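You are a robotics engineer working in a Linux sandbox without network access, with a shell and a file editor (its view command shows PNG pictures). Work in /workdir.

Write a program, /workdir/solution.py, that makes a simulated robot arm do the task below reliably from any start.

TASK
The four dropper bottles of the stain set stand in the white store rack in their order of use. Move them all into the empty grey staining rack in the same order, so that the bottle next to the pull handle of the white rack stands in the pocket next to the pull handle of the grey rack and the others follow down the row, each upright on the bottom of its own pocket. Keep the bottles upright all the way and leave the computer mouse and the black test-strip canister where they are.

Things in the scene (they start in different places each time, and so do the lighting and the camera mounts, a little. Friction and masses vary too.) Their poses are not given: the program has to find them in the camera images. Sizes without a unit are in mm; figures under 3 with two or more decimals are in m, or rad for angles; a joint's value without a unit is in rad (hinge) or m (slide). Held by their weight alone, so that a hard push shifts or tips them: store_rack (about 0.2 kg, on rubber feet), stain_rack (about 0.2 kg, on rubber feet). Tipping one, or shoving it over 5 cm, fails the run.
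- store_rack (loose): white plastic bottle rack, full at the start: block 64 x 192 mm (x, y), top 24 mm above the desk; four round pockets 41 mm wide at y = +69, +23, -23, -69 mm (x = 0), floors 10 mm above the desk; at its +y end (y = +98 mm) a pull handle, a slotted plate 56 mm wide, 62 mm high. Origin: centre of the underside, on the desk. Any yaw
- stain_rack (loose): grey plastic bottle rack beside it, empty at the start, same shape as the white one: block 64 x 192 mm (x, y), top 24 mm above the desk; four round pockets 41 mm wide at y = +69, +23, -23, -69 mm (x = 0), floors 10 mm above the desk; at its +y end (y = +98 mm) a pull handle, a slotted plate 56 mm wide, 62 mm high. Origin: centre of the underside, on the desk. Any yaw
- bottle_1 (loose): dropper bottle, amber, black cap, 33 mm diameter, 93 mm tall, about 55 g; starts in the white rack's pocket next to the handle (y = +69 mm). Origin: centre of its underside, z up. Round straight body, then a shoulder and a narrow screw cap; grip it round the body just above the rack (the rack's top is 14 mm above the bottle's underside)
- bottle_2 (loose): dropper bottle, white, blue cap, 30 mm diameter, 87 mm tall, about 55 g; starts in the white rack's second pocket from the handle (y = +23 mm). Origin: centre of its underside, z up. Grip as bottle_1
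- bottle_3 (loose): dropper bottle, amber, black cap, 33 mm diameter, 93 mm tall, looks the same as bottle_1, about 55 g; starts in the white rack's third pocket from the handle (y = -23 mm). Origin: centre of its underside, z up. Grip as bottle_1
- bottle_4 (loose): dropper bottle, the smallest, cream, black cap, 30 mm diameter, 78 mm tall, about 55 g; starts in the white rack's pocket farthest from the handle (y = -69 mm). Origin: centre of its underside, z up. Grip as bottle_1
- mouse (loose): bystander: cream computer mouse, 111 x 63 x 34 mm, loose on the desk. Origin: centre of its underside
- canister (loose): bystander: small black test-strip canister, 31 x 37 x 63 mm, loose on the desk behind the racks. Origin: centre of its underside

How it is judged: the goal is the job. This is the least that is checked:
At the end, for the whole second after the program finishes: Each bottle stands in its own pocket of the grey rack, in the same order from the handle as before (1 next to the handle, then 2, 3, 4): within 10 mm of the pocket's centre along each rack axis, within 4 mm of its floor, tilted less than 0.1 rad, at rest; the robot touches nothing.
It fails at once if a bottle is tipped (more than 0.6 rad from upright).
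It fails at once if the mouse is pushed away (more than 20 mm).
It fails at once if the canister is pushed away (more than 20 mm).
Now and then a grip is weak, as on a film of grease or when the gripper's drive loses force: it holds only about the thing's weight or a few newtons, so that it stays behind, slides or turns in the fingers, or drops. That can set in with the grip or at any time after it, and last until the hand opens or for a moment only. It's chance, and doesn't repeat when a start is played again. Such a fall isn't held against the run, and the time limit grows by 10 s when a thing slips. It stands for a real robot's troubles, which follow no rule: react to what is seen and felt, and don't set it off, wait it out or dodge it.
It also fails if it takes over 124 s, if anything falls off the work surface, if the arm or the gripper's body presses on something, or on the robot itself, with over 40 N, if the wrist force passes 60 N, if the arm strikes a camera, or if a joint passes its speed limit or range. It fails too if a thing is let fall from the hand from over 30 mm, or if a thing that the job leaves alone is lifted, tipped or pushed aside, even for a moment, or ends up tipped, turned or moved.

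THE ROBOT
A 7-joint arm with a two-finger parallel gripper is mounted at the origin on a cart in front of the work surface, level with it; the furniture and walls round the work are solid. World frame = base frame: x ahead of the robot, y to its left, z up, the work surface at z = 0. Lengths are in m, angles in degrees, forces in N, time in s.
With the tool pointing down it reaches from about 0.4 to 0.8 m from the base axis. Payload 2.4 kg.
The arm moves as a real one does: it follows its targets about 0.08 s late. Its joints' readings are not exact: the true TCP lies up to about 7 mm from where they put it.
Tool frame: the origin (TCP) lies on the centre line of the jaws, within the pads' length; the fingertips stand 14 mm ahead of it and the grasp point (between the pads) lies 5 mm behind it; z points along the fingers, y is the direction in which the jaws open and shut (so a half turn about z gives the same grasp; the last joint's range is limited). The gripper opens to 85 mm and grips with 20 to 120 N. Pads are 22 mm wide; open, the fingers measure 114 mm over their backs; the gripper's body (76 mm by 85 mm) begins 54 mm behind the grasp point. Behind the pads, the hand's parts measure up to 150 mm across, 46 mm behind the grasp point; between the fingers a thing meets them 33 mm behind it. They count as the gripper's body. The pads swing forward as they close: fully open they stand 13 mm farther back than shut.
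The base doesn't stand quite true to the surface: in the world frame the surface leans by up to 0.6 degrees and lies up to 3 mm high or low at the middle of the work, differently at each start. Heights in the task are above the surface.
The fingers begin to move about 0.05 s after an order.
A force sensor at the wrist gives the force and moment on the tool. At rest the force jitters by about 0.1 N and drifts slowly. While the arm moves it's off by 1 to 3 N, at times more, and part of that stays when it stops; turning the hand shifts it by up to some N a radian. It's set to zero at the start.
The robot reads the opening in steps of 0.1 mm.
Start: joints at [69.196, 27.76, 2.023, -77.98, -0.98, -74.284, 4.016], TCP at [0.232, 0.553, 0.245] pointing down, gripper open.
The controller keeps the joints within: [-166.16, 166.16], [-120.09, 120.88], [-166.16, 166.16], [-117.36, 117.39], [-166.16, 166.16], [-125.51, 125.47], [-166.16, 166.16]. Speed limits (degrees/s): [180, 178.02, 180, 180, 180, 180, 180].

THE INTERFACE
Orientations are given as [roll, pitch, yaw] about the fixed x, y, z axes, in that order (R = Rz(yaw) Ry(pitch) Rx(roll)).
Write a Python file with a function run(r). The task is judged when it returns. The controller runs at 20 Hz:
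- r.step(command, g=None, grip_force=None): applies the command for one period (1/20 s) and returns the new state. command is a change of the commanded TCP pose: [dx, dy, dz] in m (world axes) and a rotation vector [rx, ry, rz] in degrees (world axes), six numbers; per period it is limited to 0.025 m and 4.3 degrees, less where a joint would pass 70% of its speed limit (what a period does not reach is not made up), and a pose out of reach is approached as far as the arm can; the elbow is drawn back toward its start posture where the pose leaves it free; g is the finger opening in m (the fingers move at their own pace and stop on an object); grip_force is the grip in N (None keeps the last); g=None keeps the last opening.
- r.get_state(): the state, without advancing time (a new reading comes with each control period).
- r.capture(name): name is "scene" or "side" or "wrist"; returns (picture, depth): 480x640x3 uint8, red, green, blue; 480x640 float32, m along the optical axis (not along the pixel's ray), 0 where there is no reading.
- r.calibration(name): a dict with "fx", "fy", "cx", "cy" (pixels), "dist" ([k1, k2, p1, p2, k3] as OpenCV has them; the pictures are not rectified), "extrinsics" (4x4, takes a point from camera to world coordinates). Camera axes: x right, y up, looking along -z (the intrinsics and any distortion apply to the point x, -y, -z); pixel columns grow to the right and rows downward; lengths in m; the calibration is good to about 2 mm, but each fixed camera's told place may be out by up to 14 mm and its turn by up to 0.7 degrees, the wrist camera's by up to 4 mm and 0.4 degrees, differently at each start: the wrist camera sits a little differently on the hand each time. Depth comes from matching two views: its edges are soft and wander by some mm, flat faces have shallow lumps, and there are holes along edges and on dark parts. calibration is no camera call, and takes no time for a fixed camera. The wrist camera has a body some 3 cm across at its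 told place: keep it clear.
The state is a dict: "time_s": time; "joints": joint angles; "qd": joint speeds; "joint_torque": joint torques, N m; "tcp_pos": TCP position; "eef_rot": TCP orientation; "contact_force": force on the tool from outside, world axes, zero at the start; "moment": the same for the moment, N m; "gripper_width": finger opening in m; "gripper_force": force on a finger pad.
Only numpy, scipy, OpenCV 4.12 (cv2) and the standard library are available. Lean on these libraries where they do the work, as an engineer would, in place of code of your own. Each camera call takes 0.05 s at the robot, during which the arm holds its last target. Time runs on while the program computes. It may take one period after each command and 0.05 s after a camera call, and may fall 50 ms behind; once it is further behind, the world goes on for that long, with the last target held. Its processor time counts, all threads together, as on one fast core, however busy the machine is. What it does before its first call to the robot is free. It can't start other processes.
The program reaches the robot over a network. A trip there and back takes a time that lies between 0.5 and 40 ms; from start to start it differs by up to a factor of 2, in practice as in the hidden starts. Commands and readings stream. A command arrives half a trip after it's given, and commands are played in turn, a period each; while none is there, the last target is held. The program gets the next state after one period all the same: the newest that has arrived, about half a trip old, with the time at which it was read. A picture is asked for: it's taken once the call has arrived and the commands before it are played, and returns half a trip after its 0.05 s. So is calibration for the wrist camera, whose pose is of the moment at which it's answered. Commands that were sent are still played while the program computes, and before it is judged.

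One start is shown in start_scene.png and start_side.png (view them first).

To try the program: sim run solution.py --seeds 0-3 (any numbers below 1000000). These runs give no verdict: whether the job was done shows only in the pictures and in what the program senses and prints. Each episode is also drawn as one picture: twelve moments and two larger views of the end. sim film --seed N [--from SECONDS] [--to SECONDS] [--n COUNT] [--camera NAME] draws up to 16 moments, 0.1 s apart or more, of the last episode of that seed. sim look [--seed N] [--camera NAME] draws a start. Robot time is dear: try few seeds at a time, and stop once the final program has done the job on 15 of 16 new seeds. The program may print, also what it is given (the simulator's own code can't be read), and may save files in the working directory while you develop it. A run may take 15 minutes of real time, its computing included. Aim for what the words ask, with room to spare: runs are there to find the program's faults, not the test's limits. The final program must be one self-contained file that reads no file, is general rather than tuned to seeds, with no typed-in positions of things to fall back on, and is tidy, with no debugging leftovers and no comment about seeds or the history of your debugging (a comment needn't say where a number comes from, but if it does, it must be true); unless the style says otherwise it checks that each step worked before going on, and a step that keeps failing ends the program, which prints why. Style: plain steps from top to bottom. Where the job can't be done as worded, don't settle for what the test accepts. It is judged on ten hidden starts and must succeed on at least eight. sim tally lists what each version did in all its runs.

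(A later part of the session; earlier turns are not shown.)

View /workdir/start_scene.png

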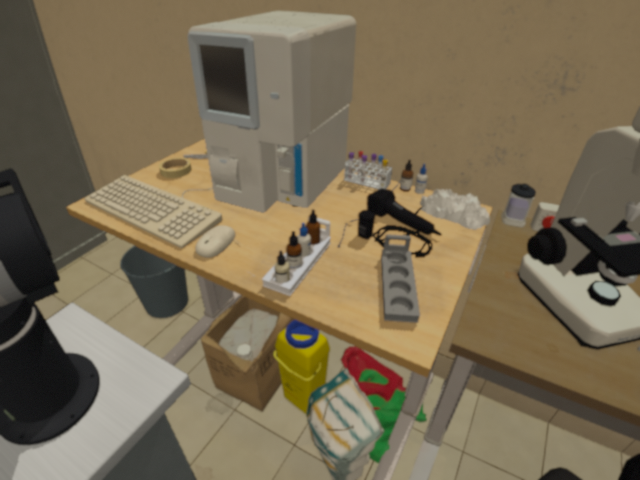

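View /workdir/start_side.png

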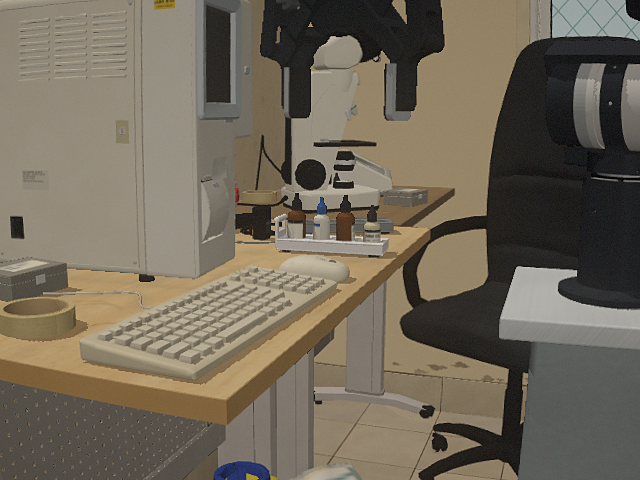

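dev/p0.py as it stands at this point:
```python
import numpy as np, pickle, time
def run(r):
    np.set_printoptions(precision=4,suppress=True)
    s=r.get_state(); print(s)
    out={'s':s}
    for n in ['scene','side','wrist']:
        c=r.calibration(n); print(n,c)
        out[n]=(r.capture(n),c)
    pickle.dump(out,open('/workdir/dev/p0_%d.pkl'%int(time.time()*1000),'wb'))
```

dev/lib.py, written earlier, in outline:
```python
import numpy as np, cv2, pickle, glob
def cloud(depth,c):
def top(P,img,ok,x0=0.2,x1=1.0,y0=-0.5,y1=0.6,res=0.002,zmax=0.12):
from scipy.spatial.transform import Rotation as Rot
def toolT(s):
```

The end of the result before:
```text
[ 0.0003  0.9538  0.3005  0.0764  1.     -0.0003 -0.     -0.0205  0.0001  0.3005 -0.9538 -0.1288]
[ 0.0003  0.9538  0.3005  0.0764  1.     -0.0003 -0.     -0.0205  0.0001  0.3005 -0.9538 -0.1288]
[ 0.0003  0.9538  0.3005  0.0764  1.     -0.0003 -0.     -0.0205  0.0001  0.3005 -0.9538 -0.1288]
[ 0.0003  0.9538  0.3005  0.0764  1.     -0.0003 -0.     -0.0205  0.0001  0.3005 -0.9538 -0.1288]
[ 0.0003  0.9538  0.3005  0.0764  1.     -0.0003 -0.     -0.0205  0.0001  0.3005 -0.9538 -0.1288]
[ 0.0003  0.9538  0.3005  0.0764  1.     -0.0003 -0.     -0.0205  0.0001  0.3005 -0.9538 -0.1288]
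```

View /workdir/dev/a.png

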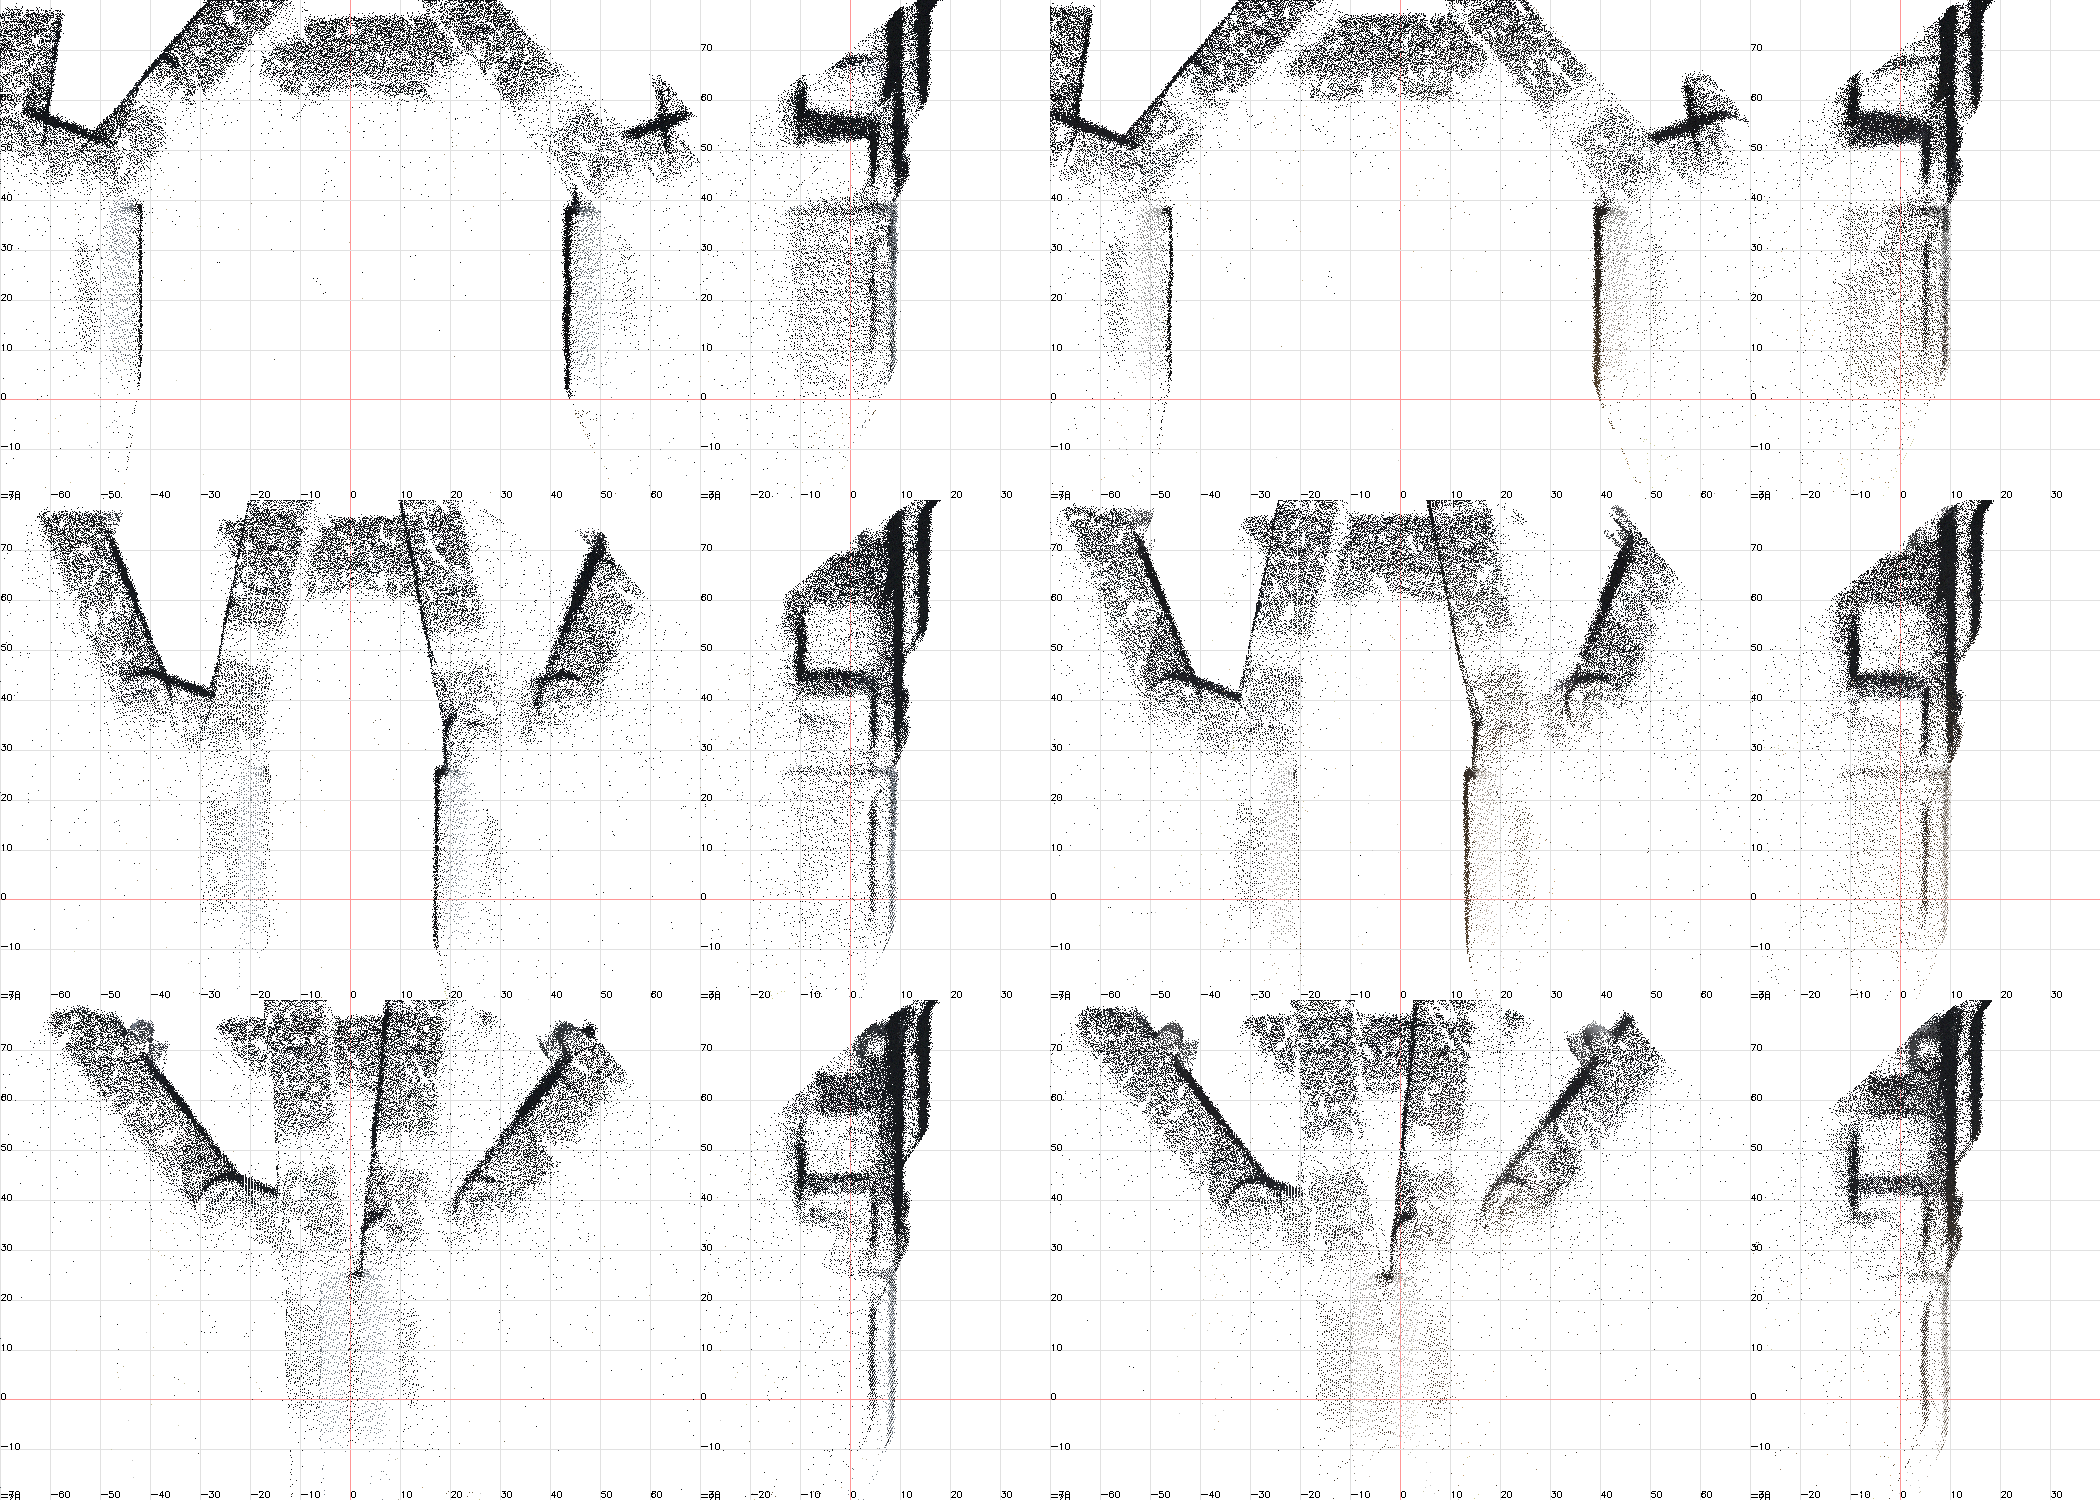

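```bash
cd /workdir; cat > dev/p0.py <<'E'
import pickle, time
def run(r):
    out={'s':r.get_state()}
    for n in ['scene','wrist']:
        out[n]=(r.capture(n),r.calibration(n))
    pickle.dump(out,open('/workdir/dev/p0_%d.pkl'%int(time.time()*1e6),'wb'))
E
sim run dev/p0.py --seeds 4-23 | grep -c ran; cd dev; cat > v0.py <<'E'
from lib import *
rows=[]
for f in sorted(glob.glob('p0_*.pkl')):
    d=pickle.load(open(f,'rb'))
    (img,dep),c=d['scene']
    P=cloud(dep,c)
    C,Z=top(P,img,dep>0,res=0.003,x0=0.33,x1=0.78,y0=-0.57,y1=0.12)
    rows.append(cv2.resize(Z,None,fx=2,fy=2,interpolation=0))
cv2.imwrite('a.png',np.vstack([np.hstack(rows[i:i+4]) for i in range(0,24,4)]))
E
python3 v0.py
cat > v3.py <<'E'
from lib import *
from scipy.optimize import least_squares
shots,log=pickle.load(open(sorted(glob.glob('p1_*.pkl'))[0],'rb'))
W=[s for s in shots if s[0]=='wrist']
rows=[]
for k in (1,3,7):
    n,(img,dep),c,s=W[k];P=cloud(dep,c)
    g=cv2.morphologyEx(np.where(dep>0,dep,cv2.medianBlur(dep,5)),cv2.MORPH_GRADIENT,np.ones((3,3)))
    ok=(dep>0)&(g<0.012)
    d=P[ok&(abs(P[...,2])<0.012)&(P[...,1]>-0.48)];A=np.c_[d[:,:2],np.ones(len(d))];w=np.ones(len(d),bool)
    for _ in range(5):
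        co=np.linalg.lstsq(A[w],d[w,2],rcond=None)[0];w=abs(A@co-d[:,2])<0.002
    print(co,np.degrees(co[:2]),np.std((A@co-d[:,2])[w]))
    p=P[ok].copy();p[:,2]-=p[:,:2]@co[:2]+co[2];col=img[ok][:,::-1]
    m=(p[:,2]>0.075)&(p[:,2]<0.11)&(p[:,1]<-0.25)&(p[:,1]>-0.5)&(p[:,0]>0.4)&(p[:,0]<0.6)
    from scipy.cluster.vq import kmeans2
    q=p[m,:2]; ys=np.percentile(q[:,1],[0,100]); 
    row=[]
    for cy in (-0.309,-0.352,-0.395,-0.438):
        cc=np.median(q[abs(q[:,1]-cy)<0.02],0)
        if np.isnan(cc).any(): row.append(np.zeros((600,250,3),np.uint8));continue
        mm=(np.linalg.norm(p[:,:2]-cc,axis=1)<0.024)&(p[:,2]>0.005)&(p[:,2]<0.115)
        b=p[mm]
        def f(x):
            r=np.linalg.norm(b[:,:2]-x,axis=1);bi=(b[:,2]/0.003).astype(int)
            med=np.bincount(bi,r)/np.maximum(np.bincount(bi),1)
            return (r-med[bi])[b[:,2]>0.03]
        x=least_squares(f,cc,loss='cauchy',f_scale=0.001,x_scale=0.001).x;print(x)
        row.append(scatter(np.c_[np.linalg.norm(b[:,:2]-x,axis=1),b[:,2]-0.01],((0,0.05),(-0.01,0.11)),(250,600),col[mm]//2))
    rows.append(np.hstack(row))
cv2.imwrite('b.png',np.vstack(rows))
E
python3 v3.py
```

View /workdir/dev/a.png

View /workdir/dev/b.png

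```text
20
[-0.004   0.0181  0.0095] [-0.2298  1.0363] 0.0007567567729668716
[ 0.4894 -0.3162]
[ 0.5035 -0.3583]
[ 0.5224 -0.4021]
[ 0.5353 -0.4471]
[-0.0035  0.0188  0.0106] [-0.2025  1.0795] 0.0007103414341059805
[ 0.4893 -0.3173]
[ 0.5038 -0.3599]
[ 0.5221 -0.4037]
[ 0.5353 -0.4486]
[-0.0074  0.0106  0.0094] [-0.4268  0.6066] 0.0007014882551670625
[ 0.4918 -0.3198]
[ 0.5061 -0.3621]
[ 0.5247 -0.4064]
numpy/_core/fromnumeric.py:3860: RuntimeWarning: Mean of empty slice.
  return _methods._mean(a, axis=axis, dtype=dtype,
numpy/_core/_methods.py:136: RuntimeWarning: invalid value encountered in divide
  ret = um.true_divide(
```

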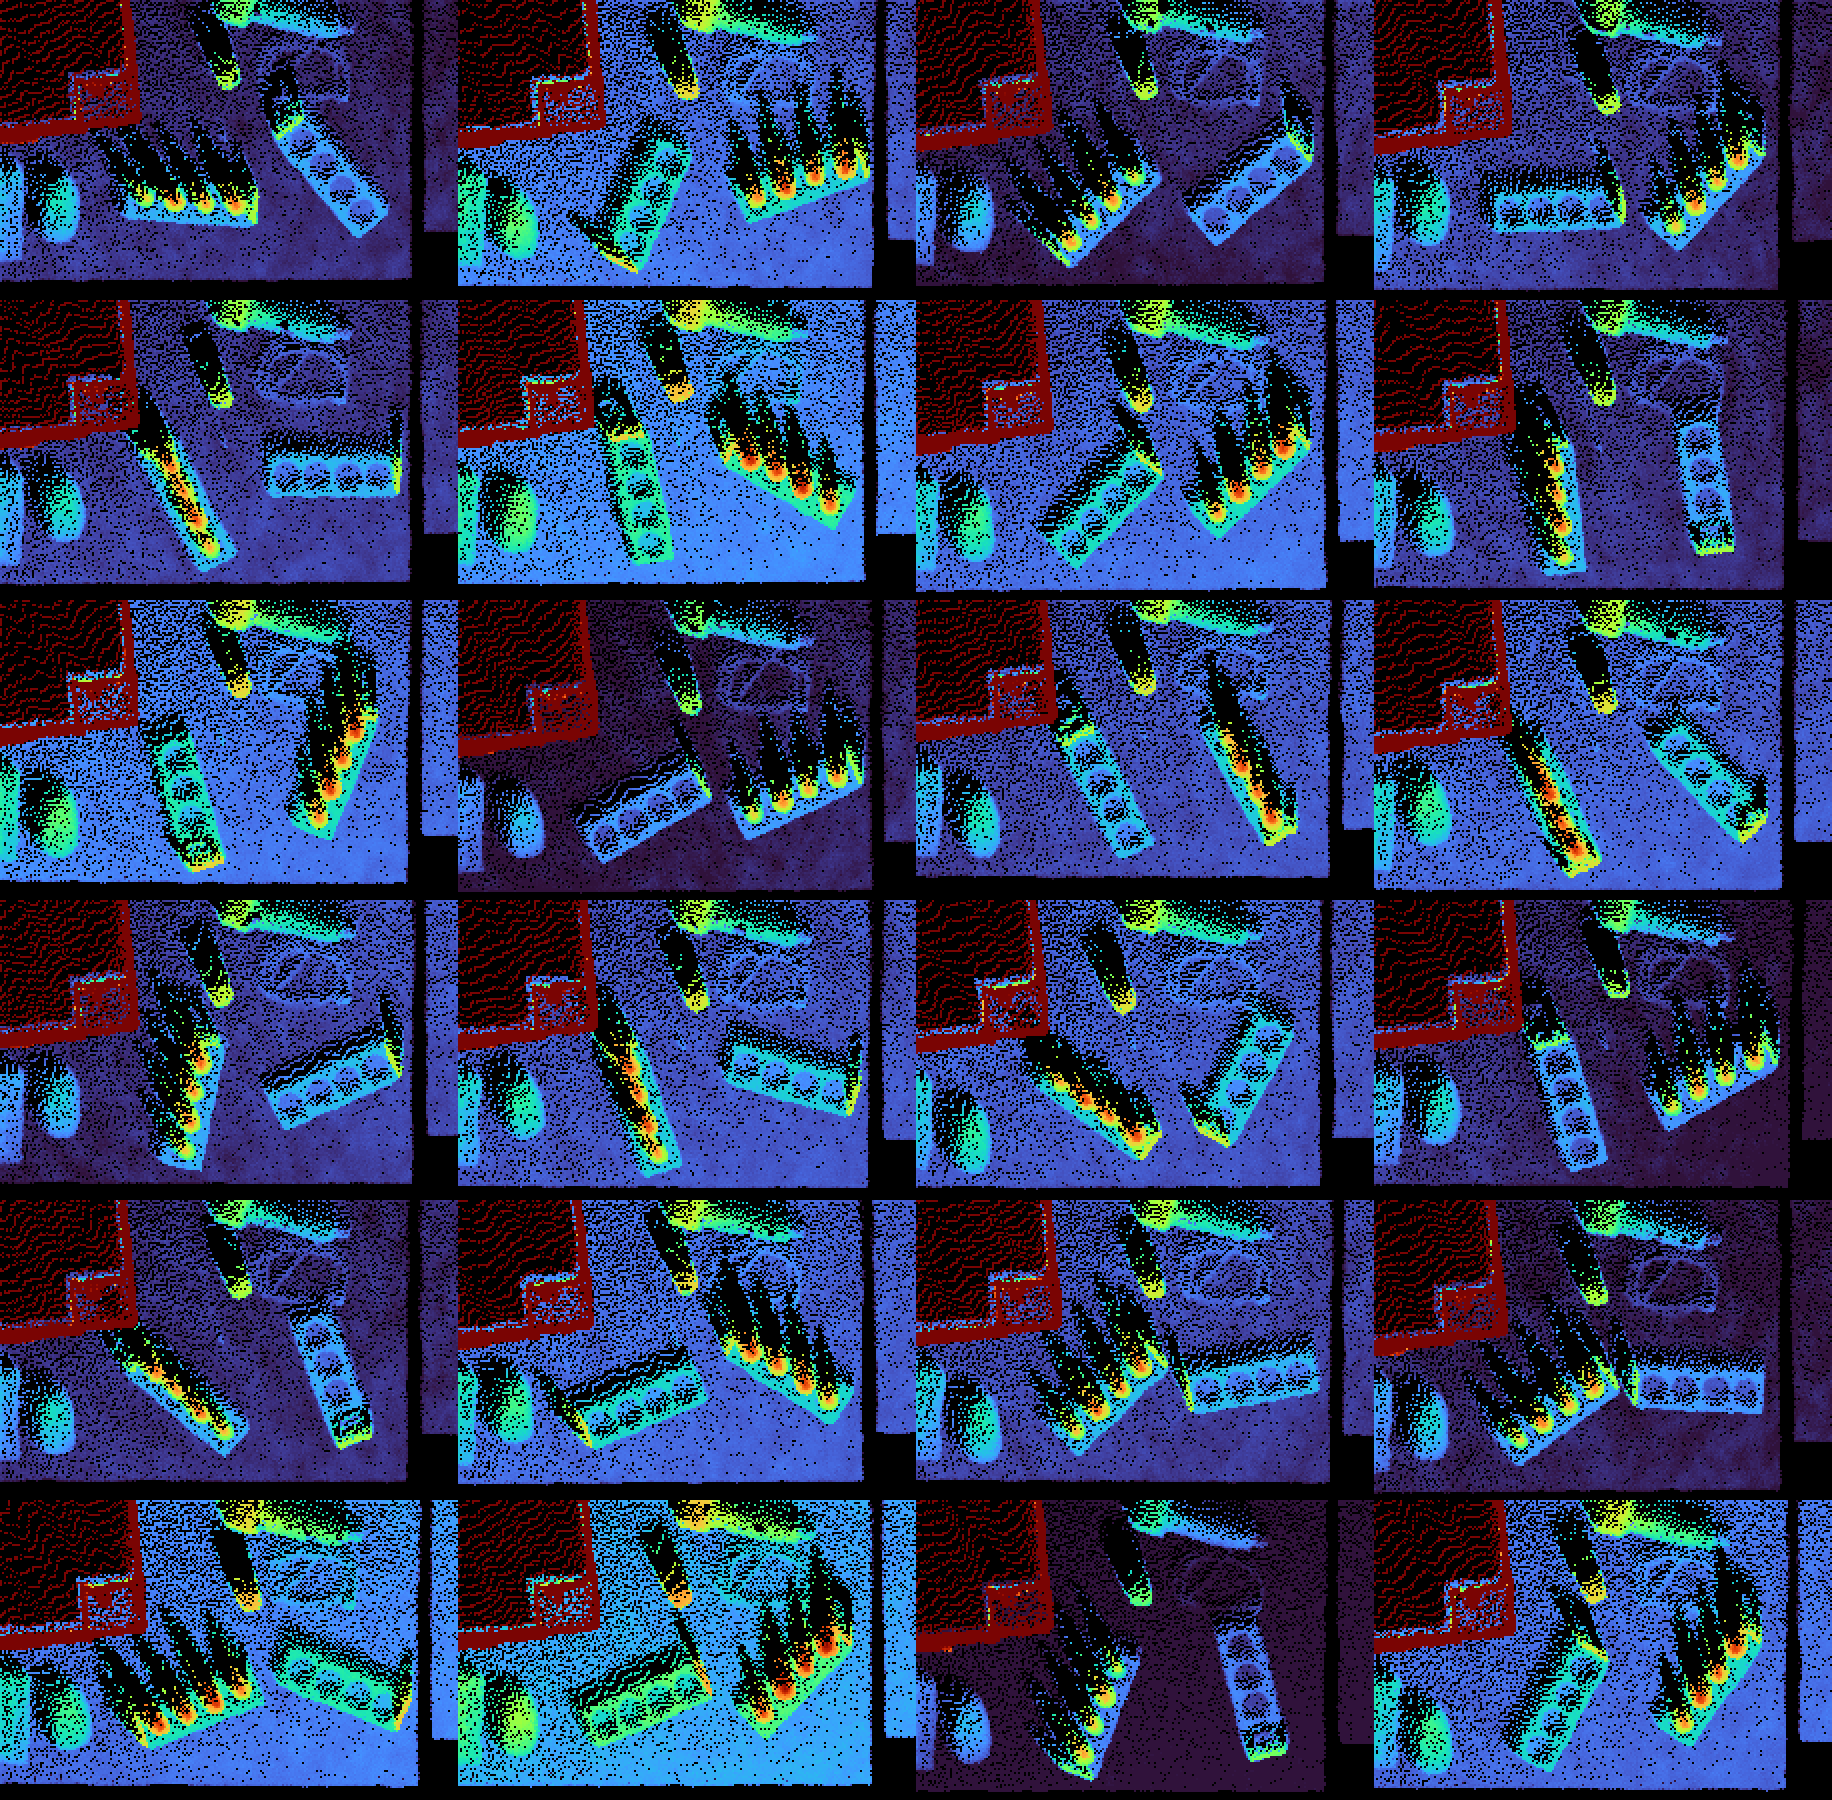

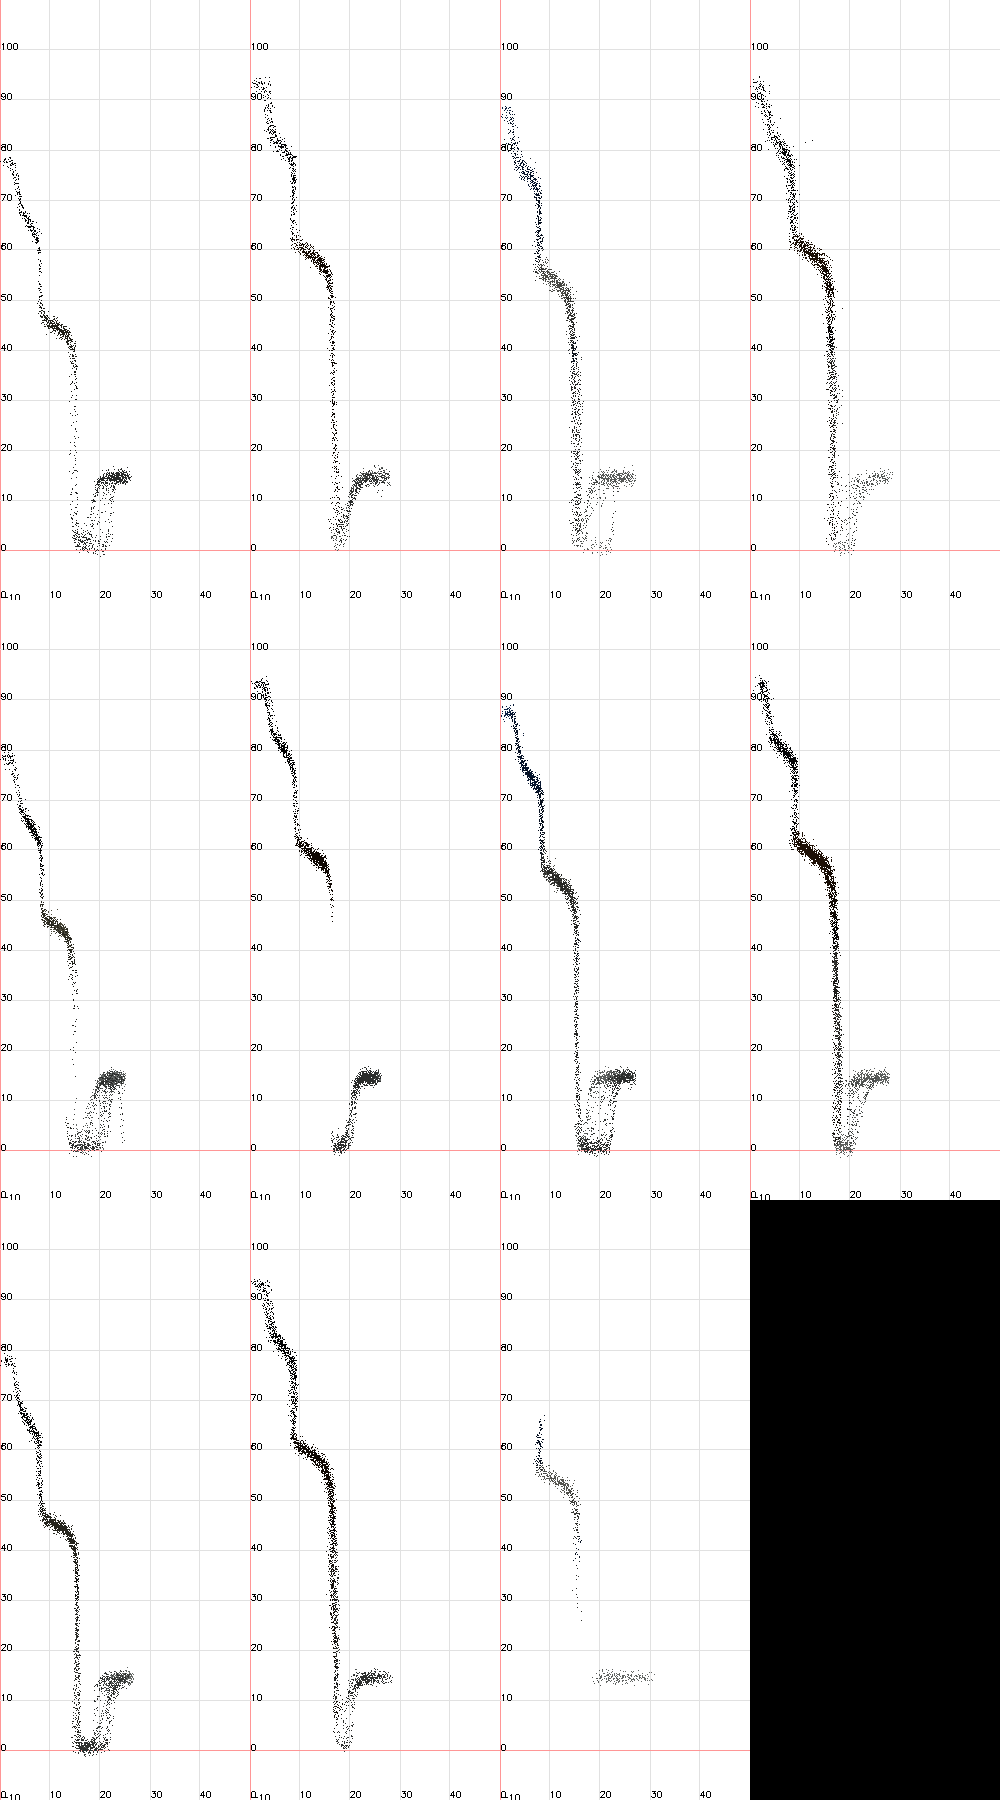

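```bash
cd /workdir/dev; cat > v4.py <<'E'
from lib import *
shots,log=pickle.load(open(sorted(glob.glob('p1_*.pkl'))[0],'rb'))
rows=[]
def pts(sh):
    n,(img,dep),c,s=sh;P=cloud(dep,c)
    g=cv2.morphologyEx(np.where(dep>0,dep,cv2.medianBlur(dep,5)),cv2.MORPH_GRADIENT,np.ones((3,3)))
    return P[(dep>0)&(g<0.025)]
for i,sh in enumerate(shots): print(i,sh[0],sh[3]['tcp_pos'],sh[3]['joints'])
for ks in ((4,5),(7,),(9,)):
    ims=[None]*3
    for k,col in zip(ks,((255,0,0),(0,0,255))):
        p=pts(shots[k]);t=shots[k][3]['tcp_pos']
        p=p[(p[:,0]>0.1)&(p[:,0]<0.8)&(p[:,1]>-0.55)&(p[:,1]<0.2)&(p[:,2]>0.11)]-t
        ims[0]=scatter(p[:,[0,2]],((-0.25,0.25),(-0.05,0.55)),(500,600),col,0.05,ims[0])
        ims[1]=scatter(p[:,[1,2]],((-0.2,0.3),(-0.05,0.55)),(500,600),col,0.05,ims[1])
        ims[2]=scatter(p[:,[0,1]],((-0.25,0.25),(-0.2,0.4)),(500,600),col,0.05,ims[2])
    rows.append(np.hstack(ims))
cv2.imwrite('a.png',np.vstack(rows))
cv2.imwrite('b.png',np.hstack([shots[k][1][0][...,::-1] for k in (4,7)]))
E
python3 v4.py
```

View /workdir/dev/a.png

View /workdir/dev/b.png

```text
0 scene [0.2317 0.553  0.2443] [ 69.1964  27.8185   2.0266 -78.0287  -0.9744 -74.284    4.0166]
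1 wrist [0.2317 0.553  0.2443] [ 69.1964  27.8186   2.0266 -78.029   -0.9747 -74.2838   4.0165]
2 side [0.2317 0.553  0.2443] [ 69.1962  27.8186   2.0267 -78.0288  -0.9746 -74.2838   4.0166]
3 wrist [ 0.4621 -0.2713  0.2202] [-13.5495  25.8229 -18.2639 -87.4521   8.4926 -68.1091 -32.9794]
4 scene [ 0.4621 -0.2715  0.2202] [-13.593   25.8121 -18.2338 -87.4603   8.4749 -68.0944 -32.9567]
5 side [ 0.4621 -0.2715  0.2202] [-13.5936  25.8121 -18.2336 -87.4601   8.471  -68.085  -32.9526]
6 wrist [ 0.4598 -0.2003  0.1499] [ -3.4261  27.3715 -21.4147 -97.3507  11.5202 -57.4465  61.1734]
7 side [ 0.4598 -0.2003  0.1499] [ -3.4633  27.3521 -21.3681 -97.3606  11.4988 -57.4422  61.2036]
8 wrist [ 0.4599 -0.3603  0.1499] [-36.2526  30.5008   2.224  -88.1933  -1.3175 -61.3277 -33.6863]
9 side [ 0.4599 -0.3602  0.1499] [-36.2338  30.5073   2.2074 -88.1867  -1.3012 -61.331  -33.6896]
10 wrist [ 0.4599 -0.3601  0.1499] [-35.9222  30.5945   1.7585 -88.0739  -1.0278 -61.3515 -33.8747]
11 side [ 0.4599 -0.3601  0.1499] [-35.9192  30.5956   1.7543 -88.0729  -1.0258 -61.3517 -33.8773]
12 wrist [ 0.4599 -0.3601  0.1499] [-35.6896  30.6589   1.4269 -87.9938  -0.8365 -61.3688 -34.0203]
13 side [ 0.4599 -0.3601  0.1499] [-35.6881  30.6594   1.425  -87.9934  -0.8354 -61.3687 -34.0218]
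14 wrist [ 0.4599 -0.3601  0.1499] [-35.512   30.7086   1.1736 -87.9326  -0.6895 -61.3688 -34.1318]
15 side [ 0.4599 -0.3601  0.1499] [-35.5102  30.7091   1.1711 -87.9322  -0.6885 -61.3687 -34.1332]
16 wrist [ 0.4599 -0.33    0.1504] [ -40.7003   26.8802   11.5915  -93.7376   -6.0571  -59.9632 -117.2533]
17 side [ 0.4599 -0.33    0.1502] [ -40.6708   26.9092   11.5556  -93.7277   -6.0431  -59.9604 -117.2719]
```

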